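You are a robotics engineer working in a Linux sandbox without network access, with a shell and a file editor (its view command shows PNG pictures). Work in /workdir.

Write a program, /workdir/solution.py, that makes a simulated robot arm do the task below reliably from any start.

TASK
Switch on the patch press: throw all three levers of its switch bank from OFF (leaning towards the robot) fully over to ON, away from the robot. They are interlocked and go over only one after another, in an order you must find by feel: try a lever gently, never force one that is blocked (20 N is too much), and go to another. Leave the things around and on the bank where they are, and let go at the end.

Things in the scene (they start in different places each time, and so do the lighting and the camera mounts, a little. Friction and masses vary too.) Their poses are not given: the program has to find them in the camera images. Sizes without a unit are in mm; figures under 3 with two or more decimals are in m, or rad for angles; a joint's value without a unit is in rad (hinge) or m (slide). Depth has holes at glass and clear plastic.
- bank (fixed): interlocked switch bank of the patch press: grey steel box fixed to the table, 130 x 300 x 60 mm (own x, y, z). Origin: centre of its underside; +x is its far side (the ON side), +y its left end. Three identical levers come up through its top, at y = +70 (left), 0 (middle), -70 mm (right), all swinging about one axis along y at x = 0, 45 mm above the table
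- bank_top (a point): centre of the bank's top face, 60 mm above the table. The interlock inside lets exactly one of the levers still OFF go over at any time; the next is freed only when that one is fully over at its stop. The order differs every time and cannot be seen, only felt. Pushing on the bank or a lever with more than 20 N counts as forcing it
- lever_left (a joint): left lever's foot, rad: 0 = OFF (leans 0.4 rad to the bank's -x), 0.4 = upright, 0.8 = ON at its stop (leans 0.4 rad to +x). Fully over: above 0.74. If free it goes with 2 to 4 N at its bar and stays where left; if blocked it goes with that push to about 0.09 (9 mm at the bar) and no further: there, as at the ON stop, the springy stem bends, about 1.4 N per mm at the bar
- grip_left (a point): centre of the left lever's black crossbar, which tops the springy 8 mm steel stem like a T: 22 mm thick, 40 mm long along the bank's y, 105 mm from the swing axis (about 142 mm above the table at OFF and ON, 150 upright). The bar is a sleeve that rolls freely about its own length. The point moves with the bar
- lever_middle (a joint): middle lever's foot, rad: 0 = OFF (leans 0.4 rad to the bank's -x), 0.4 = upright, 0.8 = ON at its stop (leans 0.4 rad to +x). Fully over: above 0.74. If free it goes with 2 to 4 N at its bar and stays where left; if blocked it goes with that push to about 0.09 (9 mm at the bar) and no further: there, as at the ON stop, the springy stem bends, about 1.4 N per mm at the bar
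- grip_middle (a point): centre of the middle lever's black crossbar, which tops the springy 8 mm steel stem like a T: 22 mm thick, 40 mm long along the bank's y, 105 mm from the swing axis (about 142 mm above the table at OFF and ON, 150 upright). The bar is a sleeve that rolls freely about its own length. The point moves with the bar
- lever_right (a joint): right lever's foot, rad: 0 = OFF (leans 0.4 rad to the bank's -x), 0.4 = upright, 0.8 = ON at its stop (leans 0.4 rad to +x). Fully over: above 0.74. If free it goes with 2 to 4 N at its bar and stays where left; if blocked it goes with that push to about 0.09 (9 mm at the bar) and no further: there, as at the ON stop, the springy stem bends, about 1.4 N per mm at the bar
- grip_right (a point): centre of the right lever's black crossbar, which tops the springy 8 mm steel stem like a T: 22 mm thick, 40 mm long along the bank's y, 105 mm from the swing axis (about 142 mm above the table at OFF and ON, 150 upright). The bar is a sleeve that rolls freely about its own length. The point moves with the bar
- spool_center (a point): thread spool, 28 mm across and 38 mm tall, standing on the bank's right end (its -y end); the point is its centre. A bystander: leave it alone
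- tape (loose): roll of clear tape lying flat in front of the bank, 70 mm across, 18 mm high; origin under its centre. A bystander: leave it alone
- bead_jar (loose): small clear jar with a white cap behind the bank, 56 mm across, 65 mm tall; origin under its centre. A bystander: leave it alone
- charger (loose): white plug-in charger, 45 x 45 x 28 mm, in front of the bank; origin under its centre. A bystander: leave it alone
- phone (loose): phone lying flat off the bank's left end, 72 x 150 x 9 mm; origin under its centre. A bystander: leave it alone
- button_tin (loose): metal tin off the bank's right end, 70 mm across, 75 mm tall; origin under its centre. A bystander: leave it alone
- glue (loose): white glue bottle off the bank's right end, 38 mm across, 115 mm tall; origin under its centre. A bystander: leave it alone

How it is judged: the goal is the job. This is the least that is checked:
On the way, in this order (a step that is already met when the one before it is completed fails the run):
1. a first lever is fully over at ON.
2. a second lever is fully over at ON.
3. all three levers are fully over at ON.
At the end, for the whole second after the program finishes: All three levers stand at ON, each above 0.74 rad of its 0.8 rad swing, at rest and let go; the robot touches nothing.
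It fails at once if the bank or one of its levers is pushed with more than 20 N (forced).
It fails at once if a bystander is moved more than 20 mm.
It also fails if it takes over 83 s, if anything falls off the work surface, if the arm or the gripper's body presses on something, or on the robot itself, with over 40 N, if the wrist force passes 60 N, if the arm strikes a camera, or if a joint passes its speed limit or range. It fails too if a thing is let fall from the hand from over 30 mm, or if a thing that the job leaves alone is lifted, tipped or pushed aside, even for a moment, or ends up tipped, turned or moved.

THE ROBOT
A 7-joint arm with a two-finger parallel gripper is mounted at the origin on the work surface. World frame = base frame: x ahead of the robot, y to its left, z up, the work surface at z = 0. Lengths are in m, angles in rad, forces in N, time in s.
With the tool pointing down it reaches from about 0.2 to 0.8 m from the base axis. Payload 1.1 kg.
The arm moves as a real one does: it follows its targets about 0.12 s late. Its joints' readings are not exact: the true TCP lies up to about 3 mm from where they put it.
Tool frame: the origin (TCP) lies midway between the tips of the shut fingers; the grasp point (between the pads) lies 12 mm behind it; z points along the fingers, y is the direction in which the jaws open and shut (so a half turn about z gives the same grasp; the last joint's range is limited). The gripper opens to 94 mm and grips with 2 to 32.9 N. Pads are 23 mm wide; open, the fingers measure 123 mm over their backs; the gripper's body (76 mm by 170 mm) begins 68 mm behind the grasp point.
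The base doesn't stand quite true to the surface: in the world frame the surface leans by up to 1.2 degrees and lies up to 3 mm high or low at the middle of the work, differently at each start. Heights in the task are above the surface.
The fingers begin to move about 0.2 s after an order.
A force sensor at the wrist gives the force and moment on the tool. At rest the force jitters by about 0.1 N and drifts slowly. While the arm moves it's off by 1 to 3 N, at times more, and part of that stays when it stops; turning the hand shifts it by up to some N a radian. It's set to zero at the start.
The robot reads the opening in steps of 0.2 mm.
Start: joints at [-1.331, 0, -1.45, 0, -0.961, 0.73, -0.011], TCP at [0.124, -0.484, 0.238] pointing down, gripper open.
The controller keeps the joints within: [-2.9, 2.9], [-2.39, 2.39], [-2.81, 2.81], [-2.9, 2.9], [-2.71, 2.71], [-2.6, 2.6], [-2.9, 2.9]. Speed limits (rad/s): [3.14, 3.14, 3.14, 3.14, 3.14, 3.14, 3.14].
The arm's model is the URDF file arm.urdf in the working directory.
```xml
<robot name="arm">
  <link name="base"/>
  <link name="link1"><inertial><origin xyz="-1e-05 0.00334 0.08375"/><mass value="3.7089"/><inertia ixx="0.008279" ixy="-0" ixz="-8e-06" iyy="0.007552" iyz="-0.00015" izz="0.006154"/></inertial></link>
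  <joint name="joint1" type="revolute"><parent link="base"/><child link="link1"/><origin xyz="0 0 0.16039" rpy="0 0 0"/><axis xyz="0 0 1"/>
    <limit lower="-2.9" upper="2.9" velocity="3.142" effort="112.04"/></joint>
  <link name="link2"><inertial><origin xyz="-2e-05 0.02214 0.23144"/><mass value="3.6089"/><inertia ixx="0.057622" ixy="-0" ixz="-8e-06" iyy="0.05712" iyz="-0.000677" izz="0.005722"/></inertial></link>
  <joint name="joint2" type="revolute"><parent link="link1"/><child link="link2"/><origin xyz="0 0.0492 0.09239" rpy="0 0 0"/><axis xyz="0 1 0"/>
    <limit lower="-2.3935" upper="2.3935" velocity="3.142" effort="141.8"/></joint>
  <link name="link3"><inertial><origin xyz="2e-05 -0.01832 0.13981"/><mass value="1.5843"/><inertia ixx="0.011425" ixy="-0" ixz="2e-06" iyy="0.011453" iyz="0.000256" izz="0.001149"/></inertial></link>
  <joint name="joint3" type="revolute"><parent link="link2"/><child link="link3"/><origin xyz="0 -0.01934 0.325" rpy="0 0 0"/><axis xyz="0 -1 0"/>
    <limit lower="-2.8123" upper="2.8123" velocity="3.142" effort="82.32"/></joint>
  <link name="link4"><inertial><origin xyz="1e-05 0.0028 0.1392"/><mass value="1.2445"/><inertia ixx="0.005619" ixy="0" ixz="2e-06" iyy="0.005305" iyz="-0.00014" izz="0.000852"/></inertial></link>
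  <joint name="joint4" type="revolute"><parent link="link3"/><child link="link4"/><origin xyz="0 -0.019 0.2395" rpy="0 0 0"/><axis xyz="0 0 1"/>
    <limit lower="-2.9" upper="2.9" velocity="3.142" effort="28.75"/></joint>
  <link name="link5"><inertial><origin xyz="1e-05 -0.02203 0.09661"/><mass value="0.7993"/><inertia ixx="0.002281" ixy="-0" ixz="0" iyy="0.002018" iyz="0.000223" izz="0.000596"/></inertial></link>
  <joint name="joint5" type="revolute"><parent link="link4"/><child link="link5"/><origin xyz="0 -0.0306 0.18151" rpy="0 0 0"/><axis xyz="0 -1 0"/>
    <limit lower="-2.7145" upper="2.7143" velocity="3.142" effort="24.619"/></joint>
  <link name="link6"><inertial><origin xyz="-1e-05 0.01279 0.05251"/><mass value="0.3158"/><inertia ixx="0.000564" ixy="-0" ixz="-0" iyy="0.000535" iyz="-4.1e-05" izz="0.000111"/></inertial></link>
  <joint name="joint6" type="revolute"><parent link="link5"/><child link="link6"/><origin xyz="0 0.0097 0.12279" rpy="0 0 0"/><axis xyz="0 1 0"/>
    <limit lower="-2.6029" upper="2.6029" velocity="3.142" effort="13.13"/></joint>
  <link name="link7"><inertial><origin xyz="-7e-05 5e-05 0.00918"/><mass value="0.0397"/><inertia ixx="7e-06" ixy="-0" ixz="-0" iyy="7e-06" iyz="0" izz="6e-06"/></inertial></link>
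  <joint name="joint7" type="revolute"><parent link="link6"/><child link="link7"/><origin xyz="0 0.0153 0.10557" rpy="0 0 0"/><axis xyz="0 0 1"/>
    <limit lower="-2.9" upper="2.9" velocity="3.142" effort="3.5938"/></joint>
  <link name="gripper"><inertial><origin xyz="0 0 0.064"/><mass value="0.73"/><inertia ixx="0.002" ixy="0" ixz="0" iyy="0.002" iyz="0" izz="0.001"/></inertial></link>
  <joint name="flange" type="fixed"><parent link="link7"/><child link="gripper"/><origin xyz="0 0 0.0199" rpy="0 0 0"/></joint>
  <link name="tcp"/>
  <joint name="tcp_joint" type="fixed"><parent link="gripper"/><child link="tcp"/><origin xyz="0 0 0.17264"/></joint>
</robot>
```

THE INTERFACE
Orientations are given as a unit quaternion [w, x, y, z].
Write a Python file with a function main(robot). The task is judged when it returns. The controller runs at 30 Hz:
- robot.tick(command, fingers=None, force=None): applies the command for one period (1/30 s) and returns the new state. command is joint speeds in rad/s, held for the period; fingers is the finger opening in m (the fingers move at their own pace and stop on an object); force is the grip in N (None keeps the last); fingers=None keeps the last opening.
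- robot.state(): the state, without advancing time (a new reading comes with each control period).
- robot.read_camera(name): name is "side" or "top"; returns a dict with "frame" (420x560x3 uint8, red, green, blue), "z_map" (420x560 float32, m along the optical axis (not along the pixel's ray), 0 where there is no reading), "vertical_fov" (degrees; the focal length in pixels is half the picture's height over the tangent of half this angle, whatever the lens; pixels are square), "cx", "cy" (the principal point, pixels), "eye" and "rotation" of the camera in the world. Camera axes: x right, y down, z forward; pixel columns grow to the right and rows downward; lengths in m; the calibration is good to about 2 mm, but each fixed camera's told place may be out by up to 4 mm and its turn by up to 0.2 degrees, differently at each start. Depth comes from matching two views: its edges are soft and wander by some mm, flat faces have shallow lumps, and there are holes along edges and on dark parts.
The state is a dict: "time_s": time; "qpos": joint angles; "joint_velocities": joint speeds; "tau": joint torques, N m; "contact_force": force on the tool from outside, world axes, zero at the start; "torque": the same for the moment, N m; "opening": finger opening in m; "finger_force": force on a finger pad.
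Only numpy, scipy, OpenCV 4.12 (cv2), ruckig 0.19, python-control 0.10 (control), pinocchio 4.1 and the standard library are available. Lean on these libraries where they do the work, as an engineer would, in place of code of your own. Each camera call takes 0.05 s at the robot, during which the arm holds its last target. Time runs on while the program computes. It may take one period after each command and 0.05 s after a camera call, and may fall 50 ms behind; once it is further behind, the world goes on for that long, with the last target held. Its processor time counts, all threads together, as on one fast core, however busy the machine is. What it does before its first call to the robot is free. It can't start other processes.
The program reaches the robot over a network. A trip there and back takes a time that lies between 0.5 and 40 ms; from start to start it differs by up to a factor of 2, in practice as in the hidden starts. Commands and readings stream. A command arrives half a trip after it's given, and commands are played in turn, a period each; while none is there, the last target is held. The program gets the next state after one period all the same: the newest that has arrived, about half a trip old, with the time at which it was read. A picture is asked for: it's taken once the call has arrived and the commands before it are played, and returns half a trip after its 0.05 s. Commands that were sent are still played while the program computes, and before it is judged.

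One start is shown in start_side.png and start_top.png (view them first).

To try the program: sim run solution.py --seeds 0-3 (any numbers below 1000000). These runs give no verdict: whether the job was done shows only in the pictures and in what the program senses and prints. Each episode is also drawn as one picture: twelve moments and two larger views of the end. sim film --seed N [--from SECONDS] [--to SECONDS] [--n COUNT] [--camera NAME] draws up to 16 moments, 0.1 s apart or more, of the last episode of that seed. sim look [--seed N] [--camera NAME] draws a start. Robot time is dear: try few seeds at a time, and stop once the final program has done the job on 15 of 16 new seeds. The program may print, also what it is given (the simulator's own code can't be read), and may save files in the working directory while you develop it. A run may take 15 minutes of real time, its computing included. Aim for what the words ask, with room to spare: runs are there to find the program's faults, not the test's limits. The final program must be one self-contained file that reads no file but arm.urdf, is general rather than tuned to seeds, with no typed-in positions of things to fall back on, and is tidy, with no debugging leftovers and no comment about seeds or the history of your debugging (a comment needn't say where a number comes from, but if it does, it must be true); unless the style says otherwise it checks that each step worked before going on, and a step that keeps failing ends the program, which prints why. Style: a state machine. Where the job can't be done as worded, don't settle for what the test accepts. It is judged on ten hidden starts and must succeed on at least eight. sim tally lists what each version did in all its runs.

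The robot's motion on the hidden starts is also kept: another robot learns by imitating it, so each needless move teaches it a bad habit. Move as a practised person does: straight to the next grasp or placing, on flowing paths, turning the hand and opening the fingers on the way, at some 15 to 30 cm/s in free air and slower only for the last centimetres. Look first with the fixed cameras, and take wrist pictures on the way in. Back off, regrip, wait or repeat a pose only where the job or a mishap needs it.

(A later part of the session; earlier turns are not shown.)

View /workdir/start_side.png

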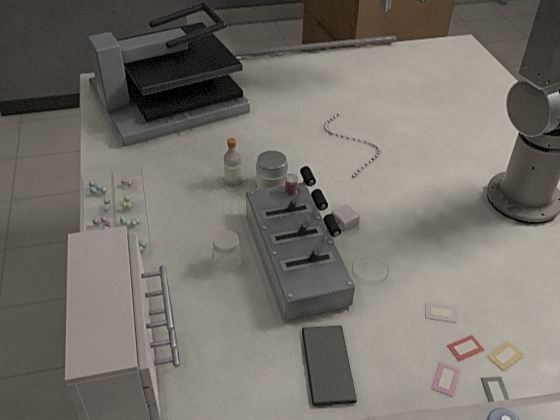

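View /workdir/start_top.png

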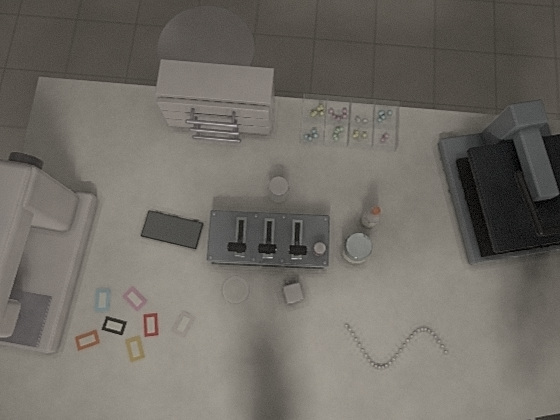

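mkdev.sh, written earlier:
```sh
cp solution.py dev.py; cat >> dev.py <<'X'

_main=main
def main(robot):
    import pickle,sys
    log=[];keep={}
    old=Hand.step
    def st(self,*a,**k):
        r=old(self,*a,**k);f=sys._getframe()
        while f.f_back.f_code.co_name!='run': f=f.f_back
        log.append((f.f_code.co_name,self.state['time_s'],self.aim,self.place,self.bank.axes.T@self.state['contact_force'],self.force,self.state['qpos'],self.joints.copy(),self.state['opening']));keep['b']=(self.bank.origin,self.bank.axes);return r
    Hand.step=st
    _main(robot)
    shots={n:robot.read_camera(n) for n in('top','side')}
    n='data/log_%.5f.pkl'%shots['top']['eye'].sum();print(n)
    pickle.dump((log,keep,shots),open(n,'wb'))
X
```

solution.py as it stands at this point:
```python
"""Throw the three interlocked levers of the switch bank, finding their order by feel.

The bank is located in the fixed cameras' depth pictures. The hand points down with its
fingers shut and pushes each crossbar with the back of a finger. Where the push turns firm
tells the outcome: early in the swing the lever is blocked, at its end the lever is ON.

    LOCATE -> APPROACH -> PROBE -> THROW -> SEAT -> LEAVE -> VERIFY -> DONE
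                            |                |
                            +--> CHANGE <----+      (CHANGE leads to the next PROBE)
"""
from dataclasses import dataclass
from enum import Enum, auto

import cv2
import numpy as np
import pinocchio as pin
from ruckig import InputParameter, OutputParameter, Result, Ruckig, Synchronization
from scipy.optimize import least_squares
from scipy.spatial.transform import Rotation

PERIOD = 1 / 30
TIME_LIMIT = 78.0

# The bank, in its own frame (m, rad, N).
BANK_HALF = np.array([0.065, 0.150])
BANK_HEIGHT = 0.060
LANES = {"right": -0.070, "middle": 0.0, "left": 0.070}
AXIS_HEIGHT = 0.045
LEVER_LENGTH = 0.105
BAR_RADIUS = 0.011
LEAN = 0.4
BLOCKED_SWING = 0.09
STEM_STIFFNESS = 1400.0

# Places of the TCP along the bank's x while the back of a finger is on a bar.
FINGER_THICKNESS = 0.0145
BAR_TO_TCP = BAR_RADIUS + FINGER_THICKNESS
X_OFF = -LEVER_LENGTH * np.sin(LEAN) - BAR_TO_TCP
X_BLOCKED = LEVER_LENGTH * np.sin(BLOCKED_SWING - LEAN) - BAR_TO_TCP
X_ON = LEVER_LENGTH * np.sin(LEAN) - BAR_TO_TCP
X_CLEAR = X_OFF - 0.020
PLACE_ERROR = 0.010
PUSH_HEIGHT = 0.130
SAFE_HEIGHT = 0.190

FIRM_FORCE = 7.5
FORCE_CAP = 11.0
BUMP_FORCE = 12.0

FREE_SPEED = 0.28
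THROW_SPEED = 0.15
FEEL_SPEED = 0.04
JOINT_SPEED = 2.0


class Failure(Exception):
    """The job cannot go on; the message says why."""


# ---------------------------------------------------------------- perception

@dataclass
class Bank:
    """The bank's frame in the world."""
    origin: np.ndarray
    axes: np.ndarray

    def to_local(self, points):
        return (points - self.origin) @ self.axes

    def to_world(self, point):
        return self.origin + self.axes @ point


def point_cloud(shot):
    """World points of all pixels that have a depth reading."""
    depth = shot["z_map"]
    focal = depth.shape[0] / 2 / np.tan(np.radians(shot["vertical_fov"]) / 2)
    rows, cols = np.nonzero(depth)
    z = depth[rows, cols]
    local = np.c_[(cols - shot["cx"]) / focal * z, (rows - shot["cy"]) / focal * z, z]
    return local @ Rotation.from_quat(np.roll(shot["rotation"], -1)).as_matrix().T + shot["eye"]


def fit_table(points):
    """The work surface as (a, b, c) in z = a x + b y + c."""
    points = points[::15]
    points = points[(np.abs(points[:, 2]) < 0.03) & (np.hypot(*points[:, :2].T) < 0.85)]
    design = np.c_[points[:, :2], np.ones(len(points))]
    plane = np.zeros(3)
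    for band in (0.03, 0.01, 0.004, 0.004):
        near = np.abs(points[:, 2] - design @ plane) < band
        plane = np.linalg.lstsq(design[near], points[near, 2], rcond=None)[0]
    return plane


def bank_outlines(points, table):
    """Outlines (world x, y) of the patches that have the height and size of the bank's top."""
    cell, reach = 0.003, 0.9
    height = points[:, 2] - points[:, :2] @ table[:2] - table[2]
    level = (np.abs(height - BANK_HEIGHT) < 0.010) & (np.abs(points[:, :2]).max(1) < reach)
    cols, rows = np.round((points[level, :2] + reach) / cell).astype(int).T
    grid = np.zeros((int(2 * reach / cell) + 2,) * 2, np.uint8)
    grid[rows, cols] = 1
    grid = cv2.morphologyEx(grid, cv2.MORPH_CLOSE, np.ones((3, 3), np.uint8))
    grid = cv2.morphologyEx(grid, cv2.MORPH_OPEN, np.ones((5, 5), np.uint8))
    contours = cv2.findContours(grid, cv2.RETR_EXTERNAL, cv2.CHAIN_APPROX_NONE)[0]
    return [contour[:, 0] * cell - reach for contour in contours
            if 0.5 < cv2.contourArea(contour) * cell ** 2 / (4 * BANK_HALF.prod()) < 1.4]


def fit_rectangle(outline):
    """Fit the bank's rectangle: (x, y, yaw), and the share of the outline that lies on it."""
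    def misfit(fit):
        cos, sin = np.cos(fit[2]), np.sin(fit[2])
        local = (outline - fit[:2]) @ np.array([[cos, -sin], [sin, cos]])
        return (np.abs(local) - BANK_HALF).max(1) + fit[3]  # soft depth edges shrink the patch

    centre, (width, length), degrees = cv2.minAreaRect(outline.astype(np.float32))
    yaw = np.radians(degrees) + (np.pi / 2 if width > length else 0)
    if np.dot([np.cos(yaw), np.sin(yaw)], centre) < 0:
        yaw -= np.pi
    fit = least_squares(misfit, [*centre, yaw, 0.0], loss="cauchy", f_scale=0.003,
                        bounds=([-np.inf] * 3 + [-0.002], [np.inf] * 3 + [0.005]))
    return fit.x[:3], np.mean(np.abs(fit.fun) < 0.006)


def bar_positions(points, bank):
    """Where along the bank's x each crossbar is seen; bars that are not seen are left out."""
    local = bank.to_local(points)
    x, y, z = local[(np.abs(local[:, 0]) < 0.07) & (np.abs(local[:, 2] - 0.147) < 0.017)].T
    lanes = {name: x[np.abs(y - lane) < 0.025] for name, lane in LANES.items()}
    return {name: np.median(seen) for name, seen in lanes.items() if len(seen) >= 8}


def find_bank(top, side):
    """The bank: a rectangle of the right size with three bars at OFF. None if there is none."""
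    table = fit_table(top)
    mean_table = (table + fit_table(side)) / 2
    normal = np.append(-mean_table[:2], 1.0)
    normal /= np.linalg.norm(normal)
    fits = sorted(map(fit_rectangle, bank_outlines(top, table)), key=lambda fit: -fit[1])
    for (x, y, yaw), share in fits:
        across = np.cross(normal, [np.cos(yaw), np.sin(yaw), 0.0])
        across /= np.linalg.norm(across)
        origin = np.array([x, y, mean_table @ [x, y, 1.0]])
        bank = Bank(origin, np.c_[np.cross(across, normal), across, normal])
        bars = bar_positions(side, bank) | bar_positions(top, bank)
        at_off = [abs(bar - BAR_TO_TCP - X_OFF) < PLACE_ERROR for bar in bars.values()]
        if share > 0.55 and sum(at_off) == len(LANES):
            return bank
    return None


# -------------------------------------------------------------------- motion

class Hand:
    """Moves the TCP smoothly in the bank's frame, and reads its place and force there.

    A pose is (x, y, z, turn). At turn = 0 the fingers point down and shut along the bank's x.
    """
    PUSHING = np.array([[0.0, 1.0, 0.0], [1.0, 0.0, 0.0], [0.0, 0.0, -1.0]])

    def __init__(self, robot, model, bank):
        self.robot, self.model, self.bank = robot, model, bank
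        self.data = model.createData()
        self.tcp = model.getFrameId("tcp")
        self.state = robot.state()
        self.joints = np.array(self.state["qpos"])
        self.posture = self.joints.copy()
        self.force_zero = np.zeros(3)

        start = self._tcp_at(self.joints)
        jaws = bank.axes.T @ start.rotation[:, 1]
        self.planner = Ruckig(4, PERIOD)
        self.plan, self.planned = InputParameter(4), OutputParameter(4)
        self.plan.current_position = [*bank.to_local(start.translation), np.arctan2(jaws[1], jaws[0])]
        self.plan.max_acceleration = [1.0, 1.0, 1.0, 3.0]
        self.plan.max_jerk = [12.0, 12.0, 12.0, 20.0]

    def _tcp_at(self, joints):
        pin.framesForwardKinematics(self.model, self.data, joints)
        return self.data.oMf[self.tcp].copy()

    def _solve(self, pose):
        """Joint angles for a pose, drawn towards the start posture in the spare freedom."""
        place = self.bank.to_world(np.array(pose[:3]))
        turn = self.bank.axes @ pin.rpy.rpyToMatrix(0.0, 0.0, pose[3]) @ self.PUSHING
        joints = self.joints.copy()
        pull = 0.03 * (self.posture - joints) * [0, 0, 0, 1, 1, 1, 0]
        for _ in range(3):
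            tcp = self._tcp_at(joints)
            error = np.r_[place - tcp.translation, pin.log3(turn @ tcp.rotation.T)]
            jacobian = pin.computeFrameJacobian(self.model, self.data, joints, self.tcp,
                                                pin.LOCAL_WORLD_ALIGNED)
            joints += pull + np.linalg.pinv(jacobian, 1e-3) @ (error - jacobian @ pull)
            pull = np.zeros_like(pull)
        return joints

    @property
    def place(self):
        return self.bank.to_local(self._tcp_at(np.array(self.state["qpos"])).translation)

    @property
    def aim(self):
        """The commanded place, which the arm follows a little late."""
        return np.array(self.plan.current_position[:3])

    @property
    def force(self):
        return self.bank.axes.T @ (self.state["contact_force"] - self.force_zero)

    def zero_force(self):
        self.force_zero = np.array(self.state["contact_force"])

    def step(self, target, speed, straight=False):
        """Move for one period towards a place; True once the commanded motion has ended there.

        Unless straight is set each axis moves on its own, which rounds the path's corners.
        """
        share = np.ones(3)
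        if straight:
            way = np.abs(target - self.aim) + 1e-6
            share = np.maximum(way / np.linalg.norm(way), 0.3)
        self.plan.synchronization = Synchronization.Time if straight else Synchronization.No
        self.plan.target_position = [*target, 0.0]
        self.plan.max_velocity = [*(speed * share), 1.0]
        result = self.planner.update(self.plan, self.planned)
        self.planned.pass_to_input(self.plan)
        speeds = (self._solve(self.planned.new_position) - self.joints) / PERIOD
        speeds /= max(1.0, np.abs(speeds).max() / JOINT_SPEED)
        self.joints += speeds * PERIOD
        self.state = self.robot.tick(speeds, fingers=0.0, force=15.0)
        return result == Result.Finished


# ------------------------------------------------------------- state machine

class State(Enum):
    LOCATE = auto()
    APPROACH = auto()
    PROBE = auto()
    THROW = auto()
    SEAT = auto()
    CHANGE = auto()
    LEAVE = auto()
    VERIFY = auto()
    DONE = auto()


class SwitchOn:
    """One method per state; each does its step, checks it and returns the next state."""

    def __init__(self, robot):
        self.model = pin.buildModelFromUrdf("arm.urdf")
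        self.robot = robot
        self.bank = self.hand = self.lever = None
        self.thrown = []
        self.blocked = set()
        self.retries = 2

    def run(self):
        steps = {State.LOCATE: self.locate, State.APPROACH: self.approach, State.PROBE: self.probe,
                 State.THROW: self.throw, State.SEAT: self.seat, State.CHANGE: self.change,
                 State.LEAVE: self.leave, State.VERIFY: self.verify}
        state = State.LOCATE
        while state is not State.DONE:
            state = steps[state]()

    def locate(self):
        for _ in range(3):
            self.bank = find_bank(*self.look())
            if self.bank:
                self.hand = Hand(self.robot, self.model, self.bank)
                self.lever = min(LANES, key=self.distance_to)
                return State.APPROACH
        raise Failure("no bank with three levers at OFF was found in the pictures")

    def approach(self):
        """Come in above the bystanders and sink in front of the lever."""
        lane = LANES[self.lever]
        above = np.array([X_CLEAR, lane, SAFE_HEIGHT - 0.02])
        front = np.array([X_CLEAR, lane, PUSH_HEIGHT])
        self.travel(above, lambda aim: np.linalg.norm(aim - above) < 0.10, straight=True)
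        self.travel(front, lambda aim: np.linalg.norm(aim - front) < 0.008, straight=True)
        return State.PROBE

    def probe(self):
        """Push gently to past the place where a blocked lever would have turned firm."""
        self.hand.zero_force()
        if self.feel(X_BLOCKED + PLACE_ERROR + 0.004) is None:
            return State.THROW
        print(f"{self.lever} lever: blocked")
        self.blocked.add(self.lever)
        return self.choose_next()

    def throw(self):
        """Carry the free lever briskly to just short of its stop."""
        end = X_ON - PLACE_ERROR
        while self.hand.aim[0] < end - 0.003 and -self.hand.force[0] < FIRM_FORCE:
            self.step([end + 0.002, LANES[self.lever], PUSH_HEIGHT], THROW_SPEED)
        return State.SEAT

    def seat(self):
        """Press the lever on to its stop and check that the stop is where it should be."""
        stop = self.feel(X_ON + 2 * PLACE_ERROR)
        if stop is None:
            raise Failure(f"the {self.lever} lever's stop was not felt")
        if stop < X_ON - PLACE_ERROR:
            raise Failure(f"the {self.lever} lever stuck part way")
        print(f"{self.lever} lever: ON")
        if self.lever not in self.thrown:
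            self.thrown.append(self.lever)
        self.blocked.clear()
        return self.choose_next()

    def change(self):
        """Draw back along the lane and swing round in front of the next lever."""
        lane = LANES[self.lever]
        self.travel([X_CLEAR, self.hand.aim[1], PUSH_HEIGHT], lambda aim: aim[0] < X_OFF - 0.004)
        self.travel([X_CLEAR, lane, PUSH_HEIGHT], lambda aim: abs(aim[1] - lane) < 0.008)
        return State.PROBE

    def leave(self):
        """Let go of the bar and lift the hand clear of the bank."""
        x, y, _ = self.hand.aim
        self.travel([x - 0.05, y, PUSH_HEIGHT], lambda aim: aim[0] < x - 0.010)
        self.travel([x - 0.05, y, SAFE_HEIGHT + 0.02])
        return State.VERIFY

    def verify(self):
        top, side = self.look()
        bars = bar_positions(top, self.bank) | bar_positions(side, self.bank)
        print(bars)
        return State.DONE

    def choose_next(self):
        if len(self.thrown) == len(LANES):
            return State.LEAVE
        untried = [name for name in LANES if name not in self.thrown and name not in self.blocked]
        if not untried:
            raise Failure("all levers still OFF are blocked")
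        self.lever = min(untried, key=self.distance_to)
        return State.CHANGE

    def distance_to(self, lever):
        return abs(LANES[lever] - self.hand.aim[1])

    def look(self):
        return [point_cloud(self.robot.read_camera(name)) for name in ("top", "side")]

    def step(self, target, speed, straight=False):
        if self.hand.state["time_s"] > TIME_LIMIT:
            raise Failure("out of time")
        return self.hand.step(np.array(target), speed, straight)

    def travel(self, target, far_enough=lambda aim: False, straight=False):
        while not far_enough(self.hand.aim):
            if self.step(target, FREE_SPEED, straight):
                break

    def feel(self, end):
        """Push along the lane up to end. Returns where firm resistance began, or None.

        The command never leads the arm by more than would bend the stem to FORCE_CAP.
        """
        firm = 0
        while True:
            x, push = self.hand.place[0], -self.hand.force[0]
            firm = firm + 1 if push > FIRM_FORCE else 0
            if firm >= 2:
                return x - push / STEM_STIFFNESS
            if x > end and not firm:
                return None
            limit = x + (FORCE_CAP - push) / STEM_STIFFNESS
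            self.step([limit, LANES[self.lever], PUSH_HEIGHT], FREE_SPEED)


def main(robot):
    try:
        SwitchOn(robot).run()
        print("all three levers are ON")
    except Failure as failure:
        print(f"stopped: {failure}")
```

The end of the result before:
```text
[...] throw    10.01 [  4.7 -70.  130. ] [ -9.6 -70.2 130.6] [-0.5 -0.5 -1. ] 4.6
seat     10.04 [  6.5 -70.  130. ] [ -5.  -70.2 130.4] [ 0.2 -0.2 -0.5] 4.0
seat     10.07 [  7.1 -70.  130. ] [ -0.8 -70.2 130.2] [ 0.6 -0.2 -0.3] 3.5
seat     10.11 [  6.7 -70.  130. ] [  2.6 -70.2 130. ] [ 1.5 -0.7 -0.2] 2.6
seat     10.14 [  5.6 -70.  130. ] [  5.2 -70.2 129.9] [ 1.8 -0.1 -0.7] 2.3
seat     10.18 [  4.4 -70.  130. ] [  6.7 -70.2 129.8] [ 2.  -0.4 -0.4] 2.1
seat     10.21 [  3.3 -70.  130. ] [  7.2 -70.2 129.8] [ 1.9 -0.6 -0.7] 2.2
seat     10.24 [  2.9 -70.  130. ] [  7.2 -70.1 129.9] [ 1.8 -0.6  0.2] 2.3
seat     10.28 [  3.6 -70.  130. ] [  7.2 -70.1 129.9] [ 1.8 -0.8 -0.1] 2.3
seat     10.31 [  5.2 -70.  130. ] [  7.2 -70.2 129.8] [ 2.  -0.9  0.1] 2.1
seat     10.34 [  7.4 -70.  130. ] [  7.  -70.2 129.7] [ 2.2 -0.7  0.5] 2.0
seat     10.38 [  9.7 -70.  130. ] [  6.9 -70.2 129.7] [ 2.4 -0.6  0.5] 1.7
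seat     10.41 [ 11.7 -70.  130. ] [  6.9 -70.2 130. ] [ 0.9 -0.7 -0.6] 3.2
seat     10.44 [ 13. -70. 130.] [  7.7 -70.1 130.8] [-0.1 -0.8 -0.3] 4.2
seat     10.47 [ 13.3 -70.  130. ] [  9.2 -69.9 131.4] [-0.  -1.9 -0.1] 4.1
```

```bash
cd /workdir; cat > edit.py <<'E'
s=open('solution.py').read()
def rep(a,b):
    global s
    assert s.count(a)==1,a
    s=s.replace(a,b)
rep('from dataclasses','from collections import deque\nfrom dataclasses')
rep('TIME_LIMIT = 78.0\n','')
a=s.index('# Places of the TCP');b=s.index('class Failure')
s=s[:a]+'''THROW = 2 * LEVER_LENGTH * np.sin(LEAN)  # a bar's travel along x from OFF to ON

# Places of the TCP along the bank's x while the back of a finger is on a bar.
FINGER_THICKNESS = 0.0145
BAR_TO_TCP = BAR_RADIUS + FINGER_THICKNESS
X_OFF = -THROW / 2 - BAR_TO_TCP
X_BLOCKED = LEVER_LENGTH * np.sin(BLOCKED_SWING - LEAN) - BAR_TO_TCP
X_ON = X_OFF + THROW
SEEN_ERROR = 0.012  # allowance on these places as the cameras give them
FELT_ERROR = 0.005  # and once a lever has been felt
CLEARANCE = 0.010

# Heights of the TCP above the table.
PUSH_HEIGHT = 0.131
OVER_HEIGHT = 0.175
PARK_HEIGHT = 0.200

FREE_FORCE = 5.0  # more than a free lever takes
FIRM_FORCE = 7.5
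BUMP_FORCE = 13.0

FREE_SPEED = 0.27
THROW_SPEED = 0.15
THROW_BRAKING = 0.020  # way needed to slow from THROW_SPEED to FEEL_SPEED
FEEL_SPEED = 0.032
CREEP_SPEED = 0.008
JOINT_SPEED = 2.0


'''+s[b:]
rep('1400.0\n\nTHROW','1400.0\nTHROW')
rep('abs(bar - BAR_TO_TCP - X_OFF) < PLACE_ERROR','abs(bar + THROW / 2) < SEEN_ERROR')
rep('''        self.force_zero = np.zeros(3)
''','''        self.recent_forces = deque([self.state["contact_force"]], maxlen=8)
        self.zero_force()
''')
a=s.index('    def zero_force');b=s.index('        result = self.planner')
s=s[:a]+'''    def zero_force(self):
        """Take the latest readings, made in free air, as no force."""
        self.force_zero = np.mean(self.recent_forces, axis=0)

    def step(self, target, x_speed=FREE_SPEED, together=False):
        """Move for one period towards a place; True once the commanded motion has ended there.

        The axes arrive together, or else each on its own, which rounds the path's corners.
        """
        self.plan.synchronization = Synchronization.Time if together else Synchronization.No
        self.plan.target_position = [*target, 0.0]
        self.plan.max_velocity = [x_speed, FREE_SPEED, FREE_SPEED, 1.0]
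'''+s[b:]
rep('''force=15.0)
''','''force=15.0)
        self.recent_forces.append(np.array(self.state["contact_force"]))
''')
rep('''        return result == Result.Finished
''','''        return result == Result.Finished

    def travel(self, target, far_enough=lambda aim: False, together=False):
        """Move through free air to a place, or until the next move may blend in."""
        while not far_enough(self.aim) and not self.step(target, together=together):
            if np.linalg.norm(self.force) > BUMP_FORCE and self.force @ (target - self.aim) < 0:
                raise Failure("the hand met something on its way")
''')
a=s.index('class SwitchOn')
s=s[:a]+'''class SwitchOn:
    """One method per state; each does its step, checks it and returns the next state."""

    def __init__(self, robot):
        self.model = pin.buildModelFromUrdf("arm.urdf")
        self.robot = robot
        self.bank = self.hand = self.lever = self.bars_at_start = None
        self.thrown = []
        self.blocked = set()
        self.shift = 0.0  # how much further along x the levers were felt than seen
        self.error = SEEN_ERROR
        self.mishaps = 0

    def run(self):
        steps = {State.LOCATE: self.locate, State.APPROACH: self.approach, State.PROBE: self.probe,
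                 State.THROW: self.throw, State.SEAT: self.seat, State.CHANGE: self.change,
                 State.LEAVE: self.leave, State.VERIFY: self.verify}
        state = State.LOCATE
        try:
            while state is not State.DONE:
                state = steps[state]()
            print("all three levers are ON")
        except Failure as failure:
            print(f"stopped in {state.name}: {failure}")
            if state in (State.PROBE, State.SEAT):
                self.leave()

    def locate(self):
        for _ in range(3):
            clouds = self.look()
            self.bank = find_bank(*clouds)
            if self.bank:
                self.bars_at_start = [bar_positions(cloud, self.bank) for cloud in clouds]
                self.hand = Hand(self.robot, self.model, self.bank)
                self.lever = min(LANES, key=self.distance_to)
                return State.APPROACH
        raise Failure("no bank with three levers at OFF was found in the pictures")

    def approach(self):
        """Come in above the bystanders, shutting the fingers, and sink in front of the lever."""
        front = np.array([self.x_clear, LANES[self.lever], PUSH_HEIGHT])
        above = np.array([*front[:2], OVER_HEIGHT])
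        self.hand.travel(above, together=True, far_enough=lambda aim: (
            np.linalg.norm(aim - above) < 0.10 and aim[0] < front[0] + 0.003))
        self.hand.travel(front, together=True,
                         far_enough=lambda aim: np.linalg.norm(aim - front) < 0.015)
        if self.hand.state["opening"] > 0.004:
            raise Failure("the fingers did not shut")
        return State.PROBE

    def probe(self):
        """Push gently to past the place where a blocked lever would have turned firm."""
        while self.hand.aim[0] < X_OFF + self.shift - self.error:
            self.push(2 * FEEL_SPEED if self.hand.aim[0] < self.x_clear else FEEL_SPEED)
        self.hand.zero_force()
        firm_at = self.feel(X_BLOCKED + self.shift + self.error)
        if firm_at is None:
            return State.SEAT if self.mishaps else State.THROW  # no brisk moves after a mishap
        print(f"{self.lever} lever: blocked")
        self.learn(firm_at - X_BLOCKED)
        self.blocked.add(self.lever)
        return self.choose_next()

    def throw(self):
        """Carry the free lever briskly to just short of its stop."""
        brake_at = X_ON + self.shift - self.error - THROW_BRAKING
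        while self.hand.aim[0] < brake_at and -self.hand.force[0] < FIRM_FORCE:
            self.push(THROW_SPEED)
        return State.SEAT

    def seat(self):
        """Press the lever on to its stop and check that the stop is where it should be."""
        firm_at = self.feel(X_ON + self.shift + self.error)
        if firm_at is None or firm_at < X_ON + self.shift - self.error:
            self.mishap(f"the {self.lever} lever's stop was not felt where it should be")
            return State.CHANGE
        print(f"{self.lever} lever: ON")
        self.learn(firm_at - X_ON)
        if self.lever not in self.thrown:
            self.thrown.append(self.lever)
        self.blocked.clear()
        return self.choose_next()

    def change(self):
        """Draw back along the lane and swing round in front of the next lever."""
        x, lane = self.x_clear, LANES[self.lever]
        self.hand.travel(np.array([x, self.hand.aim[1], PUSH_HEIGHT]),
                         far_enough=lambda aim: aim[0] < x + CLEARANCE)
        self.hand.travel(np.array([x, lane, PUSH_HEIGHT]),
                         far_enough=lambda aim: abs(aim[1] - lane) < 0.015 and aim[0] < x + 0.002)
        return State.PROBE

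    def leave(self):
        """Let go of the bar and lift the hand clear of the bank."""
        x, y, _ = self.hand.aim
        while self.hand.aim[0] > x - CLEARANCE:
            self.hand.step([x - 0.06, y, PUSH_HEIGHT])
        while not self.hand.step([x - 0.06, y, PARK_HEIGHT]):
            pass
        return State.VERIFY

    def verify(self):
        """See that the bars stayed over; one hidden from both cameras counts as it was felt."""
        views = list(zip(self.bars_at_start, (bar_positions(c, self.bank) for c in self.look())))
        for lever in self.thrown:
            travels = [now[lever] - start[lever] for start, now in views
                       if lever in start and lever in now]
            if travels and max(travels) < THROW - SEEN_ERROR:
                self.mishap(f"the {lever} lever is not seen at ON")
                self.lever = lever
                return State.APPROACH
        return State.DONE

    def choose_next(self):
        """Go on to the nearest lever that may be free."""
        if len(self.thrown) == len(LANES):
            return State.LEAVE
        untried = [name for name in LANES if name not in self.thrown and name not in self.blocked]
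        if not untried:
            # The last lever thrown cannot be quite at its stop, or a free one felt firm.
            self.mishap("all levers still OFF feel blocked")
            self.blocked.clear()
            untried = self.thrown[-1:] or [name for name in LANES if name != self.lever]
        self.lever = min(untried, key=self.distance_to)
        return State.CHANGE

    def push(self, speed):
        """Move for one period along the lever's lane, towards ON."""
        self.hand.step([X_ON + 0.05, LANES[self.lever], PUSH_HEIGHT], x_speed=speed)

    def feel(self, end):
        """Push slowly, and slower as the force rises, until the lever turns firm.

        Returns the place where the stem began to bend, or None if nothing firm stood before end.
        """
        firm_readings = 0
        while True:
            x, force = self.hand.place[0], -self.hand.force[0]
            firm_readings = firm_readings + 1 if force > FIRM_FORCE else 0
            if firm_readings == 2:
                return x - force / STEM_STIFFNESS
            if x > end + FIRM_FORCE / STEM_STIFFNESS and not firm_readings:
                return None
            if self.hand.aim[0] - x > 0.03:
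                raise Failure("the arm does not follow its commands")
            self.push(np.interp(force, [FREE_FORCE, FIRM_FORCE - 1], [FEEL_SPEED, CREEP_SPEED]))

    def learn(self, shift):
        """Correct the levers' seen place by a firm touch, if the two can be reconciled."""
        if abs(shift - self.shift) < self.error:
            self.shift, self.error = shift, FELT_ERROR

    def mishap(self, what):
        """Allow another, slow try with the wide allowance; give up if things keep failing."""
        self.mishaps += 1
        if self.mishaps > 2:
            raise Failure(what)
        print(f"{what}: trying again")
        self.error = SEEN_ERROR

    def look(self):
        return [point_cloud(self.robot.read_camera(name)) for name in ("top", "side")]

    def distance_to(self, lever):
        return abs(LANES[lever] - self.hand.aim[1])

    @property
    def x_clear(self):
        """The line along which the hand passes in front of bars at OFF."""
        return X_OFF + self.shift - self.error - CLEARANCE


def main(robot):
    SwitchOn(robot).run()
'''
open('solution.py','w').write(s)
m=open('mkdev.sh').read()
m=m.replace("    _main(robot)\n","""    ol=SwitchOn.learn
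    def le(self,s): print('   shift %.1f'%(s*1e3),'F',self.hand.force.round(1));ol(self,s)
    SwitchOn.learn=le
    ov=SwitchOn.verify
    def ve(self):
        r=ov(self);print('   start',[[round(v*1e3) for v in b.values()] for b in self.bars_at_start],'travel',[{k:round((v-b.get(k,9))*1e3) for k,v in bar_positions(c,self.bank).items()} for b,c in zip(self.bars_at_start,self.look())]);return r
    SwitchOn.verify=ve
    _main(robot)
""")
open('mkdev.sh','w').write(m)
E
python3 edit.py; sh mkdev.sh; sim run dev.py --seeds 1-4
```

```text
seed 1: ran (16.72 s)
  peaks (forces smoothed over 0.04 s; joint_speed as a share of its limit): {'wrist_N': 9.06, 'joint_speed': 0.26}
  printed:
    right lever: ON
       shift 1.5 F [-8.6 -0.9 -0. ]
    middle lever: blocked
       shift 1.0 F [-8.7 -0.8  0.7]
    left lever: ON
       shift 0.8 F [-9.5 -0.7  0.6]
    middle lever: ON
       shift 1.8 F [-8.   0.   0.3]
       start [[-41, -44, -42], [-35, -34, -34]] travel [{}, {'right': 83, 'middle': 80, 'left': 82}]
    all three levers are ON
    data/log_1.62035.pkl
seed 2: ran (20.21 s)
  peaks (forces smoothed over 0.04 s; joint_speed as a share of its limit): {'wrist_N': 11.22, 'joint_speed': 0.33}
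  printed:
    right lever: blocked
       shift -3.9 F [-8.3 -5.5  1.2]
    middle lever: blocked
       shift -3.5 F [-8.2  4.5  0.9]
    left lever: ON
       shift -3.2 F [-9.   4.9  0.4]
    middle lever: blocked
       shift -3.4 F [-8.1  1.   1. ]
    right lever: ON
       shift -4.0 F [-8.1  0.3  0.6]
    middle lever: ON
       shift -3.4 F [-8.5  2.3  0.3]
       start [[-41, -41, -41], [-40, -41, -41]] travel [{'left': 81}, {'right': 78, 'middle': 82, 'left': 82}]
    all three levers are ON
    data/log_1.60171.pkl
seed 3: ran (18.08 s)
  peaks (forces smoothed over 0.04 s; joint_speed as a share of its limit): {'wrist_N': 9.13, 'joint_speed': 0.34}
  printed:
    right lever: blocked
       shift -0.5 F [-8.7 -1.3  1.3]
    middle lever: ON
       shift 0.3 F [-8.1 -0.4  0.9]
    right lever: blocked
       shift -0.1 F [-8.  -2.2  1.4]
    left lever: ON
       shift 0.1 F [-8.7  0.1  0.2]
    right lever: ON
       shift 0.5 F [-8.3 -0.7  0.7]
       start [[-41, -38, -39], [-37, -38, -38]] travel [{'right': 85, 'middle': 79, 'left': 81}, {'right': 78, 'middle': 81, 'left': 81}]
    all three levers are ON
    data/log_1.58244.pkl
seed 4: ran (18.17 s)
  peaks (forces smoothed over 0.04 s; joint_speed as a share of its limit): {'wrist_N': 9.7, 'joint_speed': 0.31}
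  printed:
    right lever: blocked
       shift -0.2 F [-8.4  3.1  0.7]
    middle lever: blocked
       shift -0.4 F [-8.1  2.9  1. ]
    left lever: ON
       shift -0.7 F [-9.   0.5  0.6]
    middle lever: ON
       shift -0.4 F [-8.4  2.3  0.7]
    right lever: ON
       shift -0.6 F [-8.8  1.9  1.2]
       start [[-43, -41, -42], [-40, -39, -42]] travel [{'middle': 89, 'left': 81}, {'right': 78, 'middle': 78, 'left': 80}]
    all three levers are ON
    data/log_1.61129.pkl
seed 1 drawn, picture: /workdir/pics/film_11_1.png
seed 2 drawn, picture: /workdir/pics/film_11_2.png
seed 3 drawn, picture: /workdir/pics/film_11_3.png
seed 4 drawn, picture: /workdir/pics/film_11_4.png
4 run
```

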